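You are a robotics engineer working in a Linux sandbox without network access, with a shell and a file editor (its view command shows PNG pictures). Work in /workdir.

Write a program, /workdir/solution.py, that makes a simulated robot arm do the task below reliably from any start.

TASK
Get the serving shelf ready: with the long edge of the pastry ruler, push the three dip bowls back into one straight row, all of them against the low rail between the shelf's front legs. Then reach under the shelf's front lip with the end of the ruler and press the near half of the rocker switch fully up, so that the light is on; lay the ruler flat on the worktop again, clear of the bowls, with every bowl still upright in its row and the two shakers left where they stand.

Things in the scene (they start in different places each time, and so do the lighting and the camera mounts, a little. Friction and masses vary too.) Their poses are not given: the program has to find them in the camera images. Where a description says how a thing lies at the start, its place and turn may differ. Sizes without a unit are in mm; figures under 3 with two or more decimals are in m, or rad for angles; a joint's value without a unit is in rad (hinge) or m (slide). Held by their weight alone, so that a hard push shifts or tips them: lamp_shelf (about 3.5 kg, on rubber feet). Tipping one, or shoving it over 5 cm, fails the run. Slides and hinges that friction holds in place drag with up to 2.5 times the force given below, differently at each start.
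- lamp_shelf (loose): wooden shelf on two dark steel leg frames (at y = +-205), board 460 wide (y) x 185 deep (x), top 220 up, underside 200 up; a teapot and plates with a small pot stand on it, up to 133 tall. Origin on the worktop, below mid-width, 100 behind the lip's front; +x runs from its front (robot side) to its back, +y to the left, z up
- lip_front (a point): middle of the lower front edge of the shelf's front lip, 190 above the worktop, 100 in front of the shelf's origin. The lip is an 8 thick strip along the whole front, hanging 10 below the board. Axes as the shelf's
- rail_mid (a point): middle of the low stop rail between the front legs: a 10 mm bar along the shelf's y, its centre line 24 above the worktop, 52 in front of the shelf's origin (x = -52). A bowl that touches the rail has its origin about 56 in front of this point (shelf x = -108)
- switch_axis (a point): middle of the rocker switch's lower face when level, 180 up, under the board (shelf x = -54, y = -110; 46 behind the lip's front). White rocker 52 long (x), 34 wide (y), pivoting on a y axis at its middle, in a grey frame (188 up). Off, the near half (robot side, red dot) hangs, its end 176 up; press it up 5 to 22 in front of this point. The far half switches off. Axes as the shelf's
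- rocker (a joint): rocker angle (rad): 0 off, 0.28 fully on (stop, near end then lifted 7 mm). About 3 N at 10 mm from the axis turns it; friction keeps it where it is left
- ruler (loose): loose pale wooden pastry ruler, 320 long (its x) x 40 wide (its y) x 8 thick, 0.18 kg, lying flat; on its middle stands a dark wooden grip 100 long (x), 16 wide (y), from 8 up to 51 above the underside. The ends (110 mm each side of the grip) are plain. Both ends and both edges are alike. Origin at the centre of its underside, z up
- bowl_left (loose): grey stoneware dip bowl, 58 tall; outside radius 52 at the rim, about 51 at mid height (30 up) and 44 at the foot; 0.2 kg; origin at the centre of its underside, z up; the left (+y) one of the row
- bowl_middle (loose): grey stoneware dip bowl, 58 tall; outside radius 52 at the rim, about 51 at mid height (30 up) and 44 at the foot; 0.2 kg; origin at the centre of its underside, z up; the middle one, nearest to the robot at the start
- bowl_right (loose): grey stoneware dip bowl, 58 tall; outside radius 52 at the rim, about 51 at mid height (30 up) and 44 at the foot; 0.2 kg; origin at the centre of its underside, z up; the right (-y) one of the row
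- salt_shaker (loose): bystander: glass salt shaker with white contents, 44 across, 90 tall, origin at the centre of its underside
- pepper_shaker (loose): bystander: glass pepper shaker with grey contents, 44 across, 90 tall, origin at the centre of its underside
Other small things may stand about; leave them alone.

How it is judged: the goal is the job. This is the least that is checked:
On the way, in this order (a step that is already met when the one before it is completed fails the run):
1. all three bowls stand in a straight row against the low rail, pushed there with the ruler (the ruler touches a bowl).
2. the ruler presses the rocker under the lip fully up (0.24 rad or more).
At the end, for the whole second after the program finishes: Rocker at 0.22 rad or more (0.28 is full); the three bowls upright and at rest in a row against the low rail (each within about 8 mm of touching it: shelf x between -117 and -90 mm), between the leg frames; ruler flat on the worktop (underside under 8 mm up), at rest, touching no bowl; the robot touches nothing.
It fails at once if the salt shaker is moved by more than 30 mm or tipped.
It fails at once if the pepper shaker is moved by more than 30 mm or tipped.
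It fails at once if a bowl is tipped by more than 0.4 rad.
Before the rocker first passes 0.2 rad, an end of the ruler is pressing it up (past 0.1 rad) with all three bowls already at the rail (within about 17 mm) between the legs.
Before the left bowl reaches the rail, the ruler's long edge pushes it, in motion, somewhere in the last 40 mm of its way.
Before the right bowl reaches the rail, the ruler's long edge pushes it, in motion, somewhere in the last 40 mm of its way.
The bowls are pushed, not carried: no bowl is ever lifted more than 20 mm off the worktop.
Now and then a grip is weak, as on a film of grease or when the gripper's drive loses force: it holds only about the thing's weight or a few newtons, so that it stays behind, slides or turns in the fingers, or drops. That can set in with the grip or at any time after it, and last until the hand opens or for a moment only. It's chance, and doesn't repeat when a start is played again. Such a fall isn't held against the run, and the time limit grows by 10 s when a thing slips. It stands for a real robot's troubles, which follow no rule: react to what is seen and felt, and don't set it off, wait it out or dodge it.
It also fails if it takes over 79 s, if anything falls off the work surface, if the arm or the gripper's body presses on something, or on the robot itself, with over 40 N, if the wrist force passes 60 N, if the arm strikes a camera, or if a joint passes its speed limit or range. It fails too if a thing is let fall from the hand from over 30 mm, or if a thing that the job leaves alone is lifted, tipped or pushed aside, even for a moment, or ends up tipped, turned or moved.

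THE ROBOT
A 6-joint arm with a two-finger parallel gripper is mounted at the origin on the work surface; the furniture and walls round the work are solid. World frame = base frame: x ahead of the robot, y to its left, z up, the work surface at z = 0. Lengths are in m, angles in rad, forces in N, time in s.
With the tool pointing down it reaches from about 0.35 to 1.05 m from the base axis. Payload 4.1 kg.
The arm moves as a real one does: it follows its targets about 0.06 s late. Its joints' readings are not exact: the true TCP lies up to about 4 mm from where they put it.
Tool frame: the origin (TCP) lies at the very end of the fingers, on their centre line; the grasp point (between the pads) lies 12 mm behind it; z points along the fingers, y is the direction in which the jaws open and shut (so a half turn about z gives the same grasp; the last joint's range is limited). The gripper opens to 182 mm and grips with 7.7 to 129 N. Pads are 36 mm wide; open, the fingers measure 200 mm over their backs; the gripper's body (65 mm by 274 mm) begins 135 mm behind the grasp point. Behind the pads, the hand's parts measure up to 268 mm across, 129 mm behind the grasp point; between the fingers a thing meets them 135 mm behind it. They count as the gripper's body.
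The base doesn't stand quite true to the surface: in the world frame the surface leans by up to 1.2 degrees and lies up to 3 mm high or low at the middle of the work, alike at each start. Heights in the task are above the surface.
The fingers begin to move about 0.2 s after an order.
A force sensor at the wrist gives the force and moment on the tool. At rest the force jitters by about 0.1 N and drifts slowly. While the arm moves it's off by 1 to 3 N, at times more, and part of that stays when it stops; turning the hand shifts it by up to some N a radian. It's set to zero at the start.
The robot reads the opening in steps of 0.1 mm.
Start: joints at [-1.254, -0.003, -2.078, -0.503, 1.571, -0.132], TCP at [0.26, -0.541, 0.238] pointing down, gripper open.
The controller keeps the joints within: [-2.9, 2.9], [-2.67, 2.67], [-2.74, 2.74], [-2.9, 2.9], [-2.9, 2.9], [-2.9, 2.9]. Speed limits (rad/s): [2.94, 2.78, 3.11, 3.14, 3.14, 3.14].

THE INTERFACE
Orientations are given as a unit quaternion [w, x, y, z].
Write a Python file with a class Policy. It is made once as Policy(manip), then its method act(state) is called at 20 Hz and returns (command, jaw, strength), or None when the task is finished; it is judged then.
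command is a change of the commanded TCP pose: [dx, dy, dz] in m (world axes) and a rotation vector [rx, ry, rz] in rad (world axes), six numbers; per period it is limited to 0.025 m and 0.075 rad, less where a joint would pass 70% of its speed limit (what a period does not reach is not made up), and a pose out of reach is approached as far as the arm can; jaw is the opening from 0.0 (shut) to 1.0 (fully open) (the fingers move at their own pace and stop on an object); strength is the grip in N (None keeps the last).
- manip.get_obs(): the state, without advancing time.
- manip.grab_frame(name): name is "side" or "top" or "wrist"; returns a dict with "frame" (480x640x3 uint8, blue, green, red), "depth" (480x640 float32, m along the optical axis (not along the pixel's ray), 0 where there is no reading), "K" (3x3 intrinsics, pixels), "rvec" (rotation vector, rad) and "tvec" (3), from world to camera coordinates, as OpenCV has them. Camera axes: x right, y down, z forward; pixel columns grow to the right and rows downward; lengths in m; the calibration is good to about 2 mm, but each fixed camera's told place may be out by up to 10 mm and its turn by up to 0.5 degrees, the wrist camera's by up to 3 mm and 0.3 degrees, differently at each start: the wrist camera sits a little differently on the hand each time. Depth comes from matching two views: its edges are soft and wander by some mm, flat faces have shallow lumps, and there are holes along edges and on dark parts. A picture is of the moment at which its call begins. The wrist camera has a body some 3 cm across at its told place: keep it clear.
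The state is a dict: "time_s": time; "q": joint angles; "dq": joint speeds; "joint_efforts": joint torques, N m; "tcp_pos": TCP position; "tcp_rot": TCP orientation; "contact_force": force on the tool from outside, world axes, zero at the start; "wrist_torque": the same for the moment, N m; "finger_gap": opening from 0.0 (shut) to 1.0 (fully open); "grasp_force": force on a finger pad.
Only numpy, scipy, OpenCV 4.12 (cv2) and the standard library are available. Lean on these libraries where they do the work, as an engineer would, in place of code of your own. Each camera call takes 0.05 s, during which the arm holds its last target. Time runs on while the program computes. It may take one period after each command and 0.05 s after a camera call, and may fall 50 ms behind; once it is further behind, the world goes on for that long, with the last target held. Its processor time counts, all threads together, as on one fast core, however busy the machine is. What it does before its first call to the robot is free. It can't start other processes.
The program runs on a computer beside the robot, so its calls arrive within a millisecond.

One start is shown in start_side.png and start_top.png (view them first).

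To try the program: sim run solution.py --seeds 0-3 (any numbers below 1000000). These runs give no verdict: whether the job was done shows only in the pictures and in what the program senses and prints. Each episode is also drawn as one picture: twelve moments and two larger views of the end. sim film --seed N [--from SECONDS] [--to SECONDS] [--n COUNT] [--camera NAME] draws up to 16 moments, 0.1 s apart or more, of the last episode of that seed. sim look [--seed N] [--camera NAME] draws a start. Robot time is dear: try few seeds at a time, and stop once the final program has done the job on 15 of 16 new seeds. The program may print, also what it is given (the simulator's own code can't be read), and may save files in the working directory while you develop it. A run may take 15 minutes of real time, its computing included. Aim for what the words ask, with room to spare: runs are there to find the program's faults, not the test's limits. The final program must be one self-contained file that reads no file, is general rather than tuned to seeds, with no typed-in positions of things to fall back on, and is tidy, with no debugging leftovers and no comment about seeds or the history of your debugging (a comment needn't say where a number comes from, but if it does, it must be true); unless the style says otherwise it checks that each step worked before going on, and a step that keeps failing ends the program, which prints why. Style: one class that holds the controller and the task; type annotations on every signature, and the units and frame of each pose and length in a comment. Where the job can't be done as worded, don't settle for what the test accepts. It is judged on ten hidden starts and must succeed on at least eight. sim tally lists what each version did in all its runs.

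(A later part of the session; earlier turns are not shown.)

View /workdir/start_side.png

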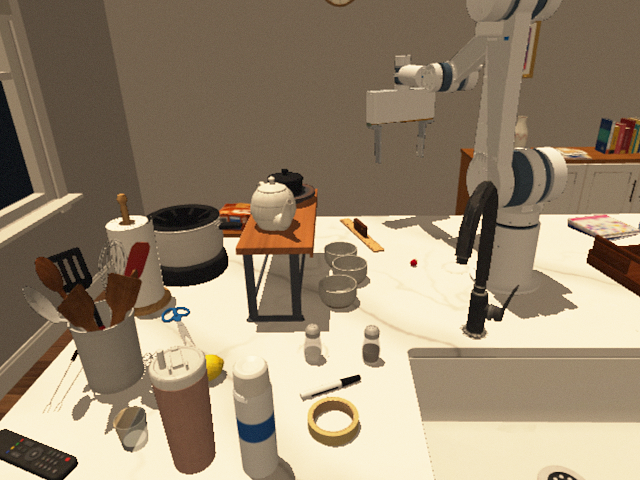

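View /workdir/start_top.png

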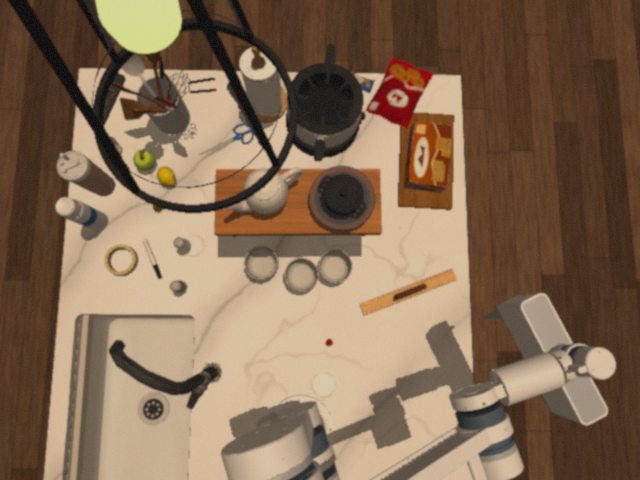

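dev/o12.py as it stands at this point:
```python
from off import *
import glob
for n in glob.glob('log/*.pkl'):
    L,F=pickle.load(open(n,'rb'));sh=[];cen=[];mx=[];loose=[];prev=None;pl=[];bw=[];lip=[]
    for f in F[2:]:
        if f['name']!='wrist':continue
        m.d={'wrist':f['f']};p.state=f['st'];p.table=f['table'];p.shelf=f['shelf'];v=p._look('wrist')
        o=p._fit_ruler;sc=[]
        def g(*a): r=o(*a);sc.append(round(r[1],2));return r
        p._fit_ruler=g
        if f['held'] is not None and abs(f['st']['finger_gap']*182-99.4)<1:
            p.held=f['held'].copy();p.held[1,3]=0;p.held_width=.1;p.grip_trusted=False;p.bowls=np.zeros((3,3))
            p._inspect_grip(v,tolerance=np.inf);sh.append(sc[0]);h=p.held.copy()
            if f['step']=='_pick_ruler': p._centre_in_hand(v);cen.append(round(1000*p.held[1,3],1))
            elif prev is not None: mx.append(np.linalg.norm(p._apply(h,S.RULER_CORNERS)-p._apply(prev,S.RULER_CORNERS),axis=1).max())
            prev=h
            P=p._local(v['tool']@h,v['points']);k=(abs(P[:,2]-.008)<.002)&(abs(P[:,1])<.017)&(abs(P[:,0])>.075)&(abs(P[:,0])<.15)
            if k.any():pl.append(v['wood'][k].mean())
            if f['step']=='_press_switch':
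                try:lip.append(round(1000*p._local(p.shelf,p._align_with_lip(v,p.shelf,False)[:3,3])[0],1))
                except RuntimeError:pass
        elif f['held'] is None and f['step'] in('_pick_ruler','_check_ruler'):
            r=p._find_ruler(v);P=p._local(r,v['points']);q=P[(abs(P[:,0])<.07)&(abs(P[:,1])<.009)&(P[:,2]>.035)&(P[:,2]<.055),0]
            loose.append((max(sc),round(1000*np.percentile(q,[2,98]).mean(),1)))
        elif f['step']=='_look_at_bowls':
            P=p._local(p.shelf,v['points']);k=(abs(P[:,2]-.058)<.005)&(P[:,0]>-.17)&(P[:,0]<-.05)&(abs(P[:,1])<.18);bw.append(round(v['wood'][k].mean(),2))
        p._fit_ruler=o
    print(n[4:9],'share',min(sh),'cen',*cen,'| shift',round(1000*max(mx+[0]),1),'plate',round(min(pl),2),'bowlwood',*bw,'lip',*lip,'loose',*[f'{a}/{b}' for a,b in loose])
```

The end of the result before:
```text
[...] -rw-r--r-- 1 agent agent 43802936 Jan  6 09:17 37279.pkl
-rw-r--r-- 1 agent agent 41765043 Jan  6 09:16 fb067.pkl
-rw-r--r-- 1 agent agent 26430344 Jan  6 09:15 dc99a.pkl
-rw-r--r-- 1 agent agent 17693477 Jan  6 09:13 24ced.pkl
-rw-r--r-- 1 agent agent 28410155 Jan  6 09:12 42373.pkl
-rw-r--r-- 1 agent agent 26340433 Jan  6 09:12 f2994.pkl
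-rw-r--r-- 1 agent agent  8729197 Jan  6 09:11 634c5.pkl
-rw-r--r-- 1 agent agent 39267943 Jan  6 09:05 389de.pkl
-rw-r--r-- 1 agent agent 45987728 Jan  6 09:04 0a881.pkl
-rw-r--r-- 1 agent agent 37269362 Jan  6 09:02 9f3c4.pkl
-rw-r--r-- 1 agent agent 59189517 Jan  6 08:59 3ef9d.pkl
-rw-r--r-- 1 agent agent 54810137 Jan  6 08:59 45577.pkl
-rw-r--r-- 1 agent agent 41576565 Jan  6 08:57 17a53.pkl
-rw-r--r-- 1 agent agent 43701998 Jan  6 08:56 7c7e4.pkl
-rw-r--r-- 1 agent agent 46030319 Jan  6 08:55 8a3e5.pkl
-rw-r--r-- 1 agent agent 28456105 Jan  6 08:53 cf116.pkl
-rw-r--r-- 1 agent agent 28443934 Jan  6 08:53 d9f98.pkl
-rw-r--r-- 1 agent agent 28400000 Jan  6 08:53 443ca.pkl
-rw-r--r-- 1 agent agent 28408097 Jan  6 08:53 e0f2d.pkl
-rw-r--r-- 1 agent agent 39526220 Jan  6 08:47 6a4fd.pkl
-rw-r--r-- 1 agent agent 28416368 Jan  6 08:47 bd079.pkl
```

```bash
cd /workdir; sed -n 280,530p solution.py
```

```bash
cd /workdir; sed -n 530,770p solution.py
```

```bash
cd /workdir/dev; python3 - <<'E'
s=open('o12.py').read()
s=s.replace("""            r=p._find_ruler(v);P=""","""            try:r=p._find_ruler(v)
            except RuntimeError as e:
                print('  FAIL',n,round(f['st']['time_s'],1),f['step'],sc,e);p._fit_ruler=o;continue
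            P=""").replace("loose.append((max(sc),round(1000*np.percentile(q,[2,98]).mean(),1)))","loose.append((max(sc),round(1000*np.percentile(q,[2,98]).mean(),1) if len(q) else None))").replace("min(sh)","min(sh+[1])").replace("min(pl)","min(pl+[1])")
open('o12.py','w').write(s)
E
python3 o12.py
```

```text
        yield from self._move(*poses[::-1], speed=speed, limit=25.0, watch_grip=False)

    def _press_switch(self) -> Motion:
        """Slide the ruler's end under the lip and raise it until the rocker meets its stop."""
        shelf = self.shelf                                      # pose, table frame
        tip = np.array([HALF_LENGTH, 0.0, THICKNESS])           # m, ruler frame

        def at(x: float, height: float) -> Array:
            """Tool pose (table frame) for the ruler's tip at shelf x and z."""
            tilted = self._pose([x, PRESS_Y, height], [0.0, -PRESS_PITCH, 0.0])
            return self._holding(shelf @ tilted @ self._pose(-tip), tip)

        entry_z = ROCKER_OFF_Z - 0.014
        yield from self._travel(at(LANE_X + HALF_LENGTH, entry_z))
        self._inspect_grip()
        try:
            yield from self._move(at(PRESS_X, entry_z), speed=0.10, limit=7.0)
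            yield from self._settle()
            view = self._look("wrist")
            self._inspect_grip(view)
            # Lip and ruler are in the same picture here, so the camera's own error cancels.
            shelf = self._align_with_lip(view, shelf, turn=False)
            shelf = self._raised(shelf, self._worktop_height(view, self._apply(
                shelf, np.array([PRESS_X, PRESS_Y, 0.0]))))
            yield from self._move(at(PRESS_X, ROCKER_OFF_Z - 0.003), speed=0.03, limit=7.0)
            yield from self._settle()
            stopped = yield from self._creep(UP, 0.016, 0.004, self._force(), PRESS_FORCE)
            pressed = np.linalg.inv(shelf) @ self._tool()       # tool pose, shelf frame
        except RuntimeError:
            yield from self._leave_switch()
            raise
        yield from self._leave_switch()
        self._inspect_grip(tolerance=np.inf if stopped else 0.004)
        if not stopped:
            raise RuntimeError("the rocker's stop was not felt")
        height = self._apply(pressed @ self.held, tip)[2]       # m, shelf z
        if not ROCKER_ON_Z - 0.001 < height < ROCKER_ON_Z + 0.005:
            self.grip_trusted = False
            raise RuntimeError(f"the tip stopped at {1000 * height:.1f} mm, not at the stop")
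        self.light_on = True
        self._say(f"rocker pressed to its stop, {1000 * height:.1f} mm up")

    def _leave_switch(self) -> Motion:
        """Drop the tip by the wrist alone, then withdraw it from under the lip.

        The other joints stick when they reverse, which would jolt the tip into the rocker.
        """
        pivot, across = self._wrist_axis(self._commanded())     # m and direction, table frame
        nod = np.eye(4)
        nod[:3, :3] = Rotation.from_rotvec(0.04 * across).as_matrix()
        nod[:3, 3] = pivot - nod[:3, :3] @ pivot
        yield from self._move(nod @ self._commanded(), speed=0.06, limit=np.inf, watch_grip=False)
        out = self._commanded()                                 # tool pose, table frame
        out[:3, 3] -= (self._local(self.shelf, out[:3, 3])[0] - LANE_X) * self.shelf[:3, 0]
        yield from self._move(self._within_reach(out), speed=0.12, watch_grip=False)
        yield from self._settle()

    def _lay_ruler_down(self) -> Motion:
        """Lower the ruler on a free spot until the worktop is felt, and let go."""
        sound, self.grip_trusted = self.grip_trusted, False
        yield from self._wait(0.1)
        self._inspect_grip(tolerance=np.inf)
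        spot = self._free_spot()                                # ruler pose, table frame
        yield from self._travel(self._raised(self._setting_pose(spot), CARRY_HEIGHT))
        if sound:
            self.strength = SOFT_GRIP  # the ruler then yields in the fingers if it lands early
        view = self._look("wrist")
        self._inspect_grip(view, tolerance=np.inf)
        clearance = self._worktop_height(view, spot[:3, 3]) + 0.005  # m
        above = self._raised(self._within_reach(self._setting_pose(spot)), clearance)
        yield from self._move(above, speed=0.15, limit=8.0)
        yield from self._settle()
        if not (yield from self._touch_down()):
            raise RuntimeError("the worktop was not felt")
        yield from self._let_go()

    def _touch_down(self) -> Motion:
        """Lower the ruler the last few mm; returns whether the worktop was felt."""
        return (yield from self._creep(-UP, 0.014, 0.005, self._force(), 2.5))

    def _look_at_bowls(self) -> Motion:
        """Measure the bowls again, with the hand empty."""
        yield from self._travel(self.shelf @ self._hand_pose([-0.25, 0.0, 0.20], lean=0.15))
        self.bowls, self.bowls_in_doubt = self._find_bowls(self._look("wrist"), self.shelf), False

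    def _check_ruler(self) -> Motion:
        """See that the ruler lies flat and clear of the bowls; take it up again if not."""
        view = yield from self._locate_ruler()
        room = self._ruler_distance(self._local(self.ruler, self.bowls)).min() - BOWL_RADIUS  # m
        if self._lies_flat(view) and room > 0.015:
            self.finished = True
            return
        yield from self._pick_ruler()
        raise RuntimeError("the ruler did not lie flat and clear of the bowls")

    def _row_made(self) -> bool:
        bowls = self._local(self.shelf, self.bowls)             # m, shelf frame
        return bool(np.all(bowls[:, 0] > ROW_X - ROW_TOLERANCE)
                    and np.all(np.abs(bowls[:, 1]) < ROW_HALF_WIDTH))

    def _say(self, text: str) -> None:
        print(f"{self.state['time_s']:5.1f} s  {text}")

    # ------------------------------------------------------------------ handling the ruler

    def _locate_ruler(self) -> Motion:
        """Measure the loose ruler's pose from the wrist, squarely above it; returns the view."""
        height = LOOK_HEIGHT
        for _ in range(4):
            viewpoint = self._viewpoint(height)                 # tool pose, table frame
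            yield from self._travel(viewpoint)
            view = self._look("wrist")
            try:
                self.ruler = self._find_ruler(view)
            except RuntimeError:
                if height == OVERVIEW_HEIGHT:
                    break
                height = OVERVIEW_HEIGHT
                continue
            height = LOOK_HEIGHT
            better = self._viewpoint(height)
            if (np.linalg.norm(better[:3, 3] - viewpoint[:3, 3]) < 0.05
                    and self._turn(better, viewpoint) < 0.4):
                return view
        yield from self._stand_aside()
        self.ruler = self._spot_ruler(self._look("top"))[0]
        raise RuntimeError("the ruler was not where it was expected")

    def _viewpoint(self, height: float) -> Array:
        """Tool pose (table frame) at a height (m) over the ruler, but not over the shelf."""
        position = self._local(self.shelf, np.array([*self.ruler[:2, 3], height]))  # m, shelf frame
        if abs(position[1]) < BOARD_WIDTH / 2 + 0.10:
            position[0] = min(position[0], -0.25)
        heading = self._hand_heading(self._heading(self.ruler) + np.pi / 2)
        return self._within_reach(self._hand_pose(self._apply(self.shelf, position), heading))

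    def _hand_heading(self, heading: float) -> float:
        """Of a heading (rad, table frame) and its opposite, the nearer that the hand can take."""
        options = [heading + turns * np.pi for turns in range(-2, 3)]
        return min((option for option in options if HEADING_RANGE[0] < option < HEADING_RANGE[1]),
                   key=lambda option: abs(option - self._heading(self._commanded())))

    def _choose_grasp(self) -> tuple[Array, bool]:
        """Tool pose (table frame) on the grip, clear of the shelf, and whether it is end to end.

        A ruler that leans on something or points at the shelf is taken across its grip.
        """
        ruler = self.ruler                                      # pose, table frame
        heading = self._hand_heading(self._heading(ruler) + np.pi / 2)
        upright = self._hand_pose([0.0, 0.0, 0.0], heading)
        roll = np.arctan2(-ruler[:3, 2] @ upright[:3, 0], ruler[2, 2])
        pitch = -np.arcsin(ruler[2, 0] * np.sign(ruler[:3, 0] @ upright[:3, 1]))
        on_side = abs(roll) > SIDE_ROLL / 2
        leans = np.clip(roll, -MAX_TILT, MAX_TILT), np.clip(roll, -0.3, 0.3), 0.18
        along = [(self._hand_pose(np.zeros(3), heading, lean, pitch), True) for lean in leans]
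        turned = self._hand_heading(self._heading(ruler))
        across = [(self._hand_pose(np.zeros(3), turned, lean), False) for lean in (0.0, 0.18)]
        options = across + along if abs(pitch) > 0.1 and not on_side else along + across
        for grasp, lengthwise in options:
            grasp[:3, 3] = self._apply(ruler, GRIP_CENTRE + (0.008 * UP if on_side else 0.0))
            if on_side:  # as low as the pads' corners allow
                grasp = self._within_reach(grasp)
                lowest = self._apply(ruler, RULER_CORNERS)[:, 2].min()  # m
                grasp[2, 3] = max(grasp[2, 3] - 0.008, lowest + 0.004 + 0.018 * abs(grasp[2, 0]))
            else:
                grasp[:3, 3] += (GRIP_CENTRE[2] - GRASP_HEIGHT) * grasp[:3, 2]
            grasp = self._within_reach(grasp)
            skewed = lengthwise and not on_side and abs(grasp[:3, 1] @ ruler[:3, 0]) < np.cos(0.03)
            if self._clear_of_shelf(grasp) and not skewed:
                return grasp, lengthwise
        raise RuntimeError("the shelf is in the way of every grasp")

    def _holding(self, ruler: Array, point: Array) -> Array:
        """Tool pose that puts the held ruler at a pose (both in the table frame).

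        If the hand has to lean to get there, it does so about a point (m, ruler frame).
        """
        tool = self._within_reach(ruler @ np.linalg.inv(self.held))
        tool[:3, 3] += self._apply(ruler, point) - self._apply(tool @ self.held, point)
        return tool

    def _clear_of_shelf(self, tool: Array) -> bool:
        """Whether the hand can come down to a tool pose (table frame) past the shelf's board."""
        x, y, _ = self._local(self.shelf, self._apply(tool, HAND_OUTLINE)).T  # m, shelf frame
        return bool(np.all((x < LIP_X - 0.015) | (np.abs(y) > BOARD_WIDTH / 2 + 0.03)))

    def _setting_pose(self, spot: Array) -> Array:
        """Tool pose that rests the ruler on a spot (table frame), as flat as the hand allows."""
        tool = spot @ np.linalg.inv(self.held)
        axis = np.cross(tool[:3, 2], -UP)
        excess = np.arccos(np.clip(-tool[2, 2], -1.0, 1.0)) - MAX_TILT  # rad
        if excess > 0:
            righting = Rotation.from_rotvec(excess * axis / np.linalg.norm(axis))
            tool[:3, :3] = righting.as_matrix() @ tool[:3, :3]
        return self._raised(tool, -self._apply(tool @ self.held, RULER_CORNERS)[:, 2].min())

    def _free_spot(self) -> Array:
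        """Nearest ruler pose (table frame) parallel to the shelf, in reach, with room round it."""
        obstacles = cKDTree(self.clutter[:, :2])
        axis = np.linspace([-0.15, 0.0, 0.0], [0.15, 0.0, 0.0], 16)  # m, ruler frame
        spots = [self.shelf @ self._pose([x, y, 0.0], [np.pi / 2, 0.0, 0.0])
                 for x in np.arange(-0.26, -0.37, -0.02) for y in np.arange(-0.42, 0.11, 0.02)]
        here = self._tool()[:2, 3]                              # m, table frame
        second_best = None
        for spot in sorted(spots, key=lambda pose: np.linalg.norm(pose[:2, 3] - here)):
            line = self._apply(spot, axis)[:, :2]               # m, table frame
            if self._bowl_distance(line).min() < 0.065 or obstacles.query(line)[0].min() < 0.055:
                continue
            tool = self._setting_pose(spot)                     # pose, table frame
            if not self._clear_of_shelf(tool):
                continue
            if self._span(tool) > MIN_SPAN:
                return spot
            second_best = spot  # the hand must lean there, least so at the farthest
        if second_best is None:
            raise RuntimeError("there is no free spot for the ruler")
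        return second_best

    def _inspect_grip(self, view: Optional[View] = None, tolerance: float = 0.004) -> None:
        """Measure the ruler in the hand; fail if it is gone or has moved by over tolerance (m)."""
        self._feel_grip()
        if self.held_width < GRIP_HALF[0]:
            return  # held across, most of it is out of the camera's sight
        view = self._look("wrist") if view is None else view
        wood = view["points"][view["wood"]]                     # m, table frame
        wood = wood[(self._local(self.shelf, wood)[:, 0] < LIP_X - 0.005) | (wood[:, 2] < 0.18)]
        for swing in (0.0, 0.8, -0.8):                          # rad, about the jaws' axis
            guess = view["tool"] @ self._pose(np.zeros(3), [0.0, swing, 0.0]) @ self.held
            near = self._ruler_distance(self._local(guess, wood)) < 0.04
            seen, share = self._fit_ruler(view, wood[near], guess)
            if share > 0.55:
                break
        else:
            self.grip_trusted = False
            if tolerance < np.inf:
                raise RuntimeError("the ruler is not seen where it was in the hand")
            return
        before, self.held = self.held, np.linalg.inv(view["tool"]) @ seen
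        self.held[1, 3] = before[1, 3]  # the pads leave it no way to slide along itself
        if np.linalg.norm(self._apply(self.held, GRIP_CENTRE)) > 0.035:
            self._forget_grip()
            raise RuntimeError("the ruler is no longer between the pads")
        shift = np.linalg.norm(self._apply(self.held, RULER_CORNERS)
                               - self._apply(before, RULER_CORNERS), axis=1).max()  # m
        if shift > tolerance:
            self.grip_trusted = False
            raise RuntimeError(f"the ruler slipped by {1000 * shift:.0f} mm")

    def _centre_in_hand(self, view: View) -> None:
        """Place the held ruler along itself as the camera sees it, if both of its ends show."""
        x, y, z = self._local(view["tool"] @ self.held, view["points"][view["wood"]]).T  # m, ruler
```

```text
        x, y, z = self._local(view["tool"] @ self.held, view["points"][view["wood"]]).T  # m, ruler
        top = x[(np.abs(x) < HALF_LENGTH + 0.01) & (np.abs(y) < 0.015)
                & (np.abs(z - THICKNESS) < 0.002)]
        if len(top) > 100 and abs(np.ptp(top) - 2 * HALF_LENGTH) < 0.008:
            self.held = self.held @ self._pose([np.percentile(top, [0.5, 99.5]).mean(), 0.0, 0.0])

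    def _feel_grip(self) -> None:
        """Fail if the fingers have lost the ruler, or their force on a ruler that is in use."""
        if self._gap() < self.held_width - 0.006:
            self._forget_grip()
            raise RuntimeError("the ruler dropped")
        if self.grip_trusted and self.state["grasp_force"] < 0.7 * self.strength:
            self.grip_trusted = False
            raise RuntimeError("the grip lost its force")

    def _forget_grip(self) -> None:
        self.ruler = self._tool() @ self.held
        self.held, self.grip_trusted = None, False
        if self._bowl_distance(self.ruler[None, :3, 3])[0] < 0.25:
            self.bowls_in_doubt = True

    def _let_go(self) -> Motion:
        if self.held is not None:
            self._forget_grip()
        self.opening = max(self.opening, min(self._gap() + 0.045, 0.126))
        yield from self._wait(0.45)

    # ------------------------------------------------------------------ controller

    def _travel(self, goal: Array) -> Motion:
        """Go to a tool pose (table frame): up, back to the lane, along it and forward again."""
        if self.held is None:
            if self.opening < self.held_width:
                yield from self._let_go()
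            rise = LOOK_HEIGHT - self._commanded()[2, 3]        # m
        else:
            ruler = np.linalg.inv(self.shelf) @ self._commanded() @ self.held  # pose, shelf frame
            x, y, z = self._apply(ruler, RULER_CORNERS).T       # m, shelf frame
            under = (x > LIP_X - 0.01) & (np.abs(y) < BOARD_WIDTH / 2 + 0.02)
            rise = min(CARRY_HEIGHT - ruler[2, 3], ROCKER_OFF_Z - 0.02 - z[under].max(initial=0.0))
        lifted = self._raised(self._commanded(), max(rise, 0.0))
        yield from self._move(lifted)
        if self.held is None:
            self.opening = JAW_STROKE
        route = []
        if np.linalg.norm((goal - lifted)[:2, 3]) > 0.06 or self._turn(lifted, goal) > 0.3:
            for pose in (lifted.copy(), goal.copy()):
                beyond = self._local(self.shelf, pose[:3, 3])[0] - LANE_X  # m
                pose[:3, 3] -= max(beyond, 0.0) * self.shelf[:3, 0]
                route.append(self._within_reach(pose))
        yield from self._move(*route, goal)
        yield from self._settle()

    def _stand_aside(self) -> Motion:
        """Take the empty hand to where it began, out of the top camera's way."""
        now, home = self._commanded(), np.linalg.inv(self.table) @ self.home  # table frame
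        yield from self._move(self._raised(now, OVERVIEW_HEIGHT - now[2, 3]),
                              self._raised(home, OVERVIEW_HEIGHT - home[2, 3]), home)
        yield from self._settle()

    def _move(self, *route: Array, speed: float = 0.30, limit: float = BUMP_FORCE,
              watch_grip: bool = True) -> Motion:
        """Pass through tool poses (table frame) at up to speed (m/s); stop at a force limit (N)."""
        poses = [self._commanded(), *route]
        lengths = [max(np.linalg.norm(b[:3, 3] - a[:3, 3]), 0.23 * self._turn(a, b), 1e-6)
                   for a, b in zip(poses, poses[1:])]           # m, a turn counts as an arc
        marks = np.r_[0.0, np.cumsum(lengths)]
        if marks[-1] < 2e-4:
            return
        ramp = np.hanning(9)[1:-1] / np.hanning(9).sum()
        progress = np.linspace(0.0, marks[-1], int(np.ceil(marks[-1] / (speed * PERIOD))) + 1)
        progress = np.pad(progress, len(ramp) - 1, mode="edge")
        knots = np.array([[*pose[:3, 3], *self._hand_angles(pose)] for pose in poses])
        samples = np.stack([np.convolve(np.interp(progress, marks, column), ramp, "valid")
                            for column in knots.T], axis=1)
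        rest = self._force()
        for sample in samples[1:]:
            yield self._command(self._within_reach(self._hand_pose(sample[:3], *sample[3:]), True))
            if watch_grip and self.held is not None:
                self._feel_grip()
            push = self._force() - rest                         # N, table axes
            if np.linalg.norm(push) > limit:
                eased = self._tool()
                eased[:3, 3] += 0.003 * push / np.linalg.norm(push)
                yield self._command(eased)
                yield from self._settle()
                raise RuntimeError(f"an unexpected contact of {np.linalg.norm(push):.0f} N")

    def _creep(self, direction: Array, travel: float, speed: float, rest: Array,
               force: float) -> Motion:
        """Advance along a direction (table frame) by up to travel (m) at speed (m/s).

        Returns whether the opposing force, counted from the reading rest, reached force (N).
        """
        for _ in range(round(travel / (speed * PERIOD))):
            pose = self._commanded()
            pose[:3, 3] += speed * PERIOD * direction
            yield self._command(pose)
            self._feel_grip()
            if (rest - self._force()) @ direction > force:
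                return True
        return False

    def _settle(self) -> Motion:
        """Let the arm catch up, and take over its pose if it cannot."""
        for _ in range(3):
            yield from self._wait(0.2)
            reached = self._measured_world_pose()
            if (np.linalg.norm(reached[:3, 3] - self.target[:3, 3]) < 0.003
                    and self._turn(reached, self.target) < 0.012):
                return
        self.target = reached

    def _wait(self, seconds: float) -> Motion:
        for _ in range(round(seconds / PERIOD)):
            yield self._command(self._commanded())

    def _command(self, pose: Array) -> Command:
        """The command that takes the target to a tool pose (table frame), or as far as allowed."""
        goal = self.table @ pose                                # world frame
        shift = goal[:3, 3] - self.target[:3, 3]                # m, world axes
        turn = Rotation.from_matrix(goal[:3, :3] @ self.target[:3, :3].T).as_rotvec()
        excess = max(1.0, np.linalg.norm(shift) / 0.025, np.linalg.norm(turn) / 0.075)
        target = self._pose(self.target[:3, 3] + shift / excess)
        target[:3, :3] = Rotation.from_rotvec(turn / excess).as_matrix() @ self.target[:3, :3]
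        self.target = target
        return np.r_[shift, turn] / excess, self.opening / JAW_STROKE, self.strength

    def _wrist_axis(self, tool: Array) -> tuple[Array, Array]:
        """Point (m) and direction of the wrist's pitch axis for a tool pose, all table frame."""
        tool = self.table @ tool
        hub = tool[:3, 3] - TOOL_LINK * tool[:3, 2]             # m, world frame
        bearing = np.arctan2(hub[1], hub[0]) - np.arcsin(
            min(1.0, ARM_OFFSET / np.hypot(hub[0], hub[1])))
        across = np.array([-np.sin(bearing), np.cos(bearing), 0.0])
        link = np.cross(tool[:3, 2], across)
        wrist = hub - WRIST_LINK * link / np.linalg.norm(link) - ARM_OFFSET * across
        return self._local(self.table, wrist), across @ self.table[:3, :3]

    def _span(self, tool: Array) -> float:
        """Distance (m) from shoulder to wrist for a tool pose (table frame)."""
        wrist = self._apply(self.table, self._wrist_axis(tool)[0])  # m, world frame
        return float(np.linalg.norm(wrist - SHOULDER_HEIGHT * UP))

    def _within_reach(self, tool: Array, passing: bool = False) -> Array:
        """A tool pose (table frame), leaned about the TCP just enough to spare the elbow's stop.

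        A pose that is only passed leans in the arm's plane, any other about an axis of the tool.
        """
        axis = self._wrist_axis(tool)[1] @ tool[:3, :3]         # direction, tool frame
        if not passing:
            axis = np.sign(axis) * ([0, 1, 0] if abs(axis[1]) > 0.5 else [1, 0, 0])
        leaned = tool.copy()
        for angle in np.arange(0.0, 0.7, 0.005):
            leaned[:3, :3] = tool[:3, :3] @ Rotation.from_rotvec(angle * axis).as_matrix()
            if self._span(leaned) >= (PATH_SPAN if passing else MIN_SPAN):
                return leaned
        raise RuntimeError("a pose lies too close to the robot's base")

    def _measured_world_pose(self) -> Array:
        """Measured tool pose, world frame."""
        pose = self._pose(self.state["tcp_pos"])
        pose[:3, :3] = Rotation.from_quat(self.state["tcp_rot"], scalar_first=True).as_matrix()
        return pose

    def _tool(self) -> Array:
        """Measured tool pose, table frame."""
        return np.linalg.inv(self.table) @ self._measured_world_pose()

    def _commanded(self) -> Array:
        """Commanded tool pose, table frame."""
        return np.linalg.inv(self.table) @ self.target

    def _force(self) -> Array:
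        """Force on the tool, N, table axes."""
        return self.state["contact_force"] @ self.table[:3, :3]

    def _gap(self) -> float:
        """Measured opening, m."""
        return self.state["finger_gap"] * JAW_STROKE

    # ------------------------------------------------------------------ vision

    def _look(self, camera: str, level: bool = False) -> View:
        """Take a picture, first levelling the table frame on it if asked to.

        The view holds its points (m, table frame), which of them have the colour of wood, and the
        tool pose (table frame) at that moment.
        """
        shot = self.manip.grab_frame(camera)
        stride = 2 if camera == "wrist" else 1
        depth, lens = cv2.medianBlur(shot["depth"], 3)[::stride, ::stride], shot["K"]
        valid = depth > 0
        rows, columns = np.nonzero(valid)
        rays = np.c_[stride * columns, stride * rows, np.ones(len(rows))] @ np.linalg.inv(lens).T
        turn = cv2.Rodrigues(np.asarray(shot["rvec"], float))[0]
        world = (rays * depth[valid][:, None] - np.ravel(shot["tvec"])) @ turn
        if level:
            self.table = self._fit_worktop(world)
        points = self._local(self.table, world)
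        colours = cv2.blur(shot["frame"], (3, 3))[::stride, ::stride][valid] + np.float32(4.0)
        warmth = np.log(colours[:, 2] / colours[:, 0])
        # The grey robot is the white reference: the worktop can be overexposed.
        if camera == "wrist":
            robot = depth[valid] < 0.16
        else:
            robot = (points[:, 2] > 0.25) & (points[:, 2] < 0.8) & (points[:, 0] < 0.35)
        wood = warmth > np.median(warmth[robot]) + 0.28
        return {"points": points, "wood": wood, "tool": self._tool()}

    def _fit_worktop(self, world: Array) -> Array:
        """Table pose (world frame) from the points (m, world frame) of a picture."""
        near = world[::5]
        near = near[(np.abs(near[:, 2]) < 0.03) & (np.linalg.norm(near[:, :2], axis=1) < 0.9)]
        if len(near) < 500:
            raise RuntimeError("the worktop is not seen")
        terms, inliers = np.c_[near[:, :2], np.ones(len(near))], np.ones(len(near), bool)
        for band in (0.010, 0.006, 0.004, 0.003, 0.002, 0.002, 0.002):  # m
            plane = np.linalg.lstsq(terms[inliers], near[inliers, 2], rcond=None)[0]
            inliers = np.abs(terms @ plane - near[:, 2]) < band
        return self._pose([0.0, 0.0, plane[2]], [0.0, -plane[0], plane[1]])

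    def _worktop_height(self, view: View, place: Array) -> float:
        """Height (m, table frame) at which a view shows the bare worktop nearest a place (m)."""
        points = view["points"][np.abs(view["points"][:, 2]) < 0.010]
        points = points[self._bowl_distance(points) > 0.01]
        if len(points) < 100:
            raise RuntimeError("the worktop is not seen")
        nearest = np.argsort(np.linalg.norm(points[:, :2] - place[:2], axis=1))[:len(points) // 3]
        return float(np.median(points[nearest, 2]))

    def _lies_flat(self, view: View) -> bool:
        """Whether the loose ruler, as measured in a view, lies flat on the worktop."""
        height = self.ruler[2, 3] - self._worktop_height(view, self.ruler[:3, 3])  # m
        return bool(self.ruler[2, 2] > np.cos(0.06) and abs(height) < 0.004)

    def _find_board(self, view: View) -> Array:
        """Shelf pose (table frame) from the outline of its board."""
        points = view["points"]
        board = points[view["wood"] & (np.abs(points[:, 2] - BOARD_TOP) < 0.008)]
        if len(board) < 500:
```

```text
f2994 share 0.98 cen 1.1 | shift 0.3 plate 1.0 bowlwood lip 1.5 loose 0.98/0.7 0.99/-1.0
d38e6 share 0.98 cen 2.2 | shift 0.5 plate 1.0 bowlwood lip -1.0 loose 0.99/-0.0
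8a3e5 share 0.98 cen 1.0 0.8 | shift 0.6 plate 0.99 bowlwood 0.18 0.0 0.0 lip -2.1 -2.1 loose 0.99/0.3 0.97/-2.0 0.99/1.7 0.98/1.8
e0f2d share 0.98 cen 0.7 | shift 0.6 plate 1.0 bowlwood 0.0 lip -0.6 loose 0.97/-0.7 0.99/1.7
  FAIL log/37279.pkl 16.1 _pick_ruler [0.0, 0.59, 0.53] nothing seen has the ruler's shape
37279 share 0.98 cen 1.3 1.2 | shift 48.6 plate 0.43 bowlwood 0.0 lip -0.8 loose 0.98/1.3 0.98/-1.1 0.98/0.8 0.98/1.8 0.98/0.6
bd079 share 0.98 cen -1.3 | shift 0.5 plate 1.0 bowlwood lip 1.7 -0.0 loose 0.99/-0.2
0a881 share 0.93 cen 2.3 2.3 | shift 0.4 plate 1.0 bowlwood 0.02 0.0 0.0 lip -3.5 -3.5 loose 0.8/-6.1 0.97/1.0 0.99/0.8 0.99/1.3
dc99a share 0.98 cen 0.1 | shift 0.2 plate 1.0 bowlwood lip 1.5 loose 0.99/1.7 0.99/0.7
42373 share 0.98 cen -1.4 | shift 0.4 plate 1.0 bowlwood 0.0 lip 1.2 loose 0.99/0.3 0.99/0.1
17a53 share 0.98 cen 1.8 1.6 | shift 21.3 plate 0.99 bowlwood 0.0 0.0 lip -1.1 loose 0.99/-0.3 0.98/1.1 0.99/2.3
24ced share 0.97 cen 0.8 | shift 0 plate 1.0 bowlwood lip loose 0.97/-2.3 1.0/-0.2 1.0/-0.2 1.0/0.2 0.99/0.2
70f2f share 0.92 cen 0.6 | shift 0.5 plate 1.0 bowlwood lip loose 0.99/-0.6
6a4fd share 0.93 cen 1.3 | shift 0.3 plate 1.0 bowlwood lip -0.2 0.0 0.0 -0.0 -0.1 0.0 0.1 -0.0 loose 0.98/0.8
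9f3c4 share 0.83 cen -0.0 -0.2 | shift 53.6 plate 0.93 bowlwood lip 1.3 loose 0.99/1.7 0.99/0.3 0.99/0.3 0.99/-0.5
fb067 share 0.97 cen 0.8 0.7 | shift 0.3 plate 1.0 bowlwood 0.0 lip -0.5 loose 0.96/-1.8 0.99/0.7 0.99/0.7 0.99/-0.6 0.99/-1.2
45577 share 0.95 cen 0.2 0.2 0.4 | shift 12.9 plate 1.0 bowlwood 0.0 0.0 0.0 0.0 lip 0.9 loose 0.98/0.1 0.98/-0.2 0.99/1.5 0.98/-0.1 0.99/0.8 0.99/0.7
d9f98 share 0.93 cen 1.6 | shift 0.3 plate 1.0 bowlwood 0.0 lip 1.1 loose 0.99/2.8 0.99/0.6
3ef9d share 0.95 cen 0.2 0.2 0.4 | shift 12.9 plate 1.0 bowlwood 0.0 0.0 0.0 0.0 0.0 lip 0.9 loose 0.98/0.1 0.98/-0.2 0.99/1.5 0.98/-0.1 0.99/0.8 0.99/0.7 0.99/-0.5
634c5 share 0.98 cen -0.1 | shift 0 plate 1.0 bowlwood lip loose 0.99/1.3
cf116 share 0.93 cen 1.4 | shift 0.5 plate 1.0 bowlwood 0.0 lip 0.2 loose 0.99/0.2 0.99/-1.3
443ca share 0.98 cen -1.2 | shift 0.3 plate 1.0 bowlwood 0.0 lip 1.8 loose 0.99/0.7 0.99/0.6
389de share 0.97 cen -1.0 | shift 2.5 plate 1.0 bowlwood 0.0 0.0 lip 1.8 loose 0.99/0.8 0.98/0.6 0.99/-0.5 0.99/-0.0
7c7e4 share 0.97 cen 1.4 1.5 | shift 0.3 plate 1.0 bowlwood 0.0 lip -3.4 -3.4 loose 0.73/4.5 0.95/-1.1 0.99/1.7
```

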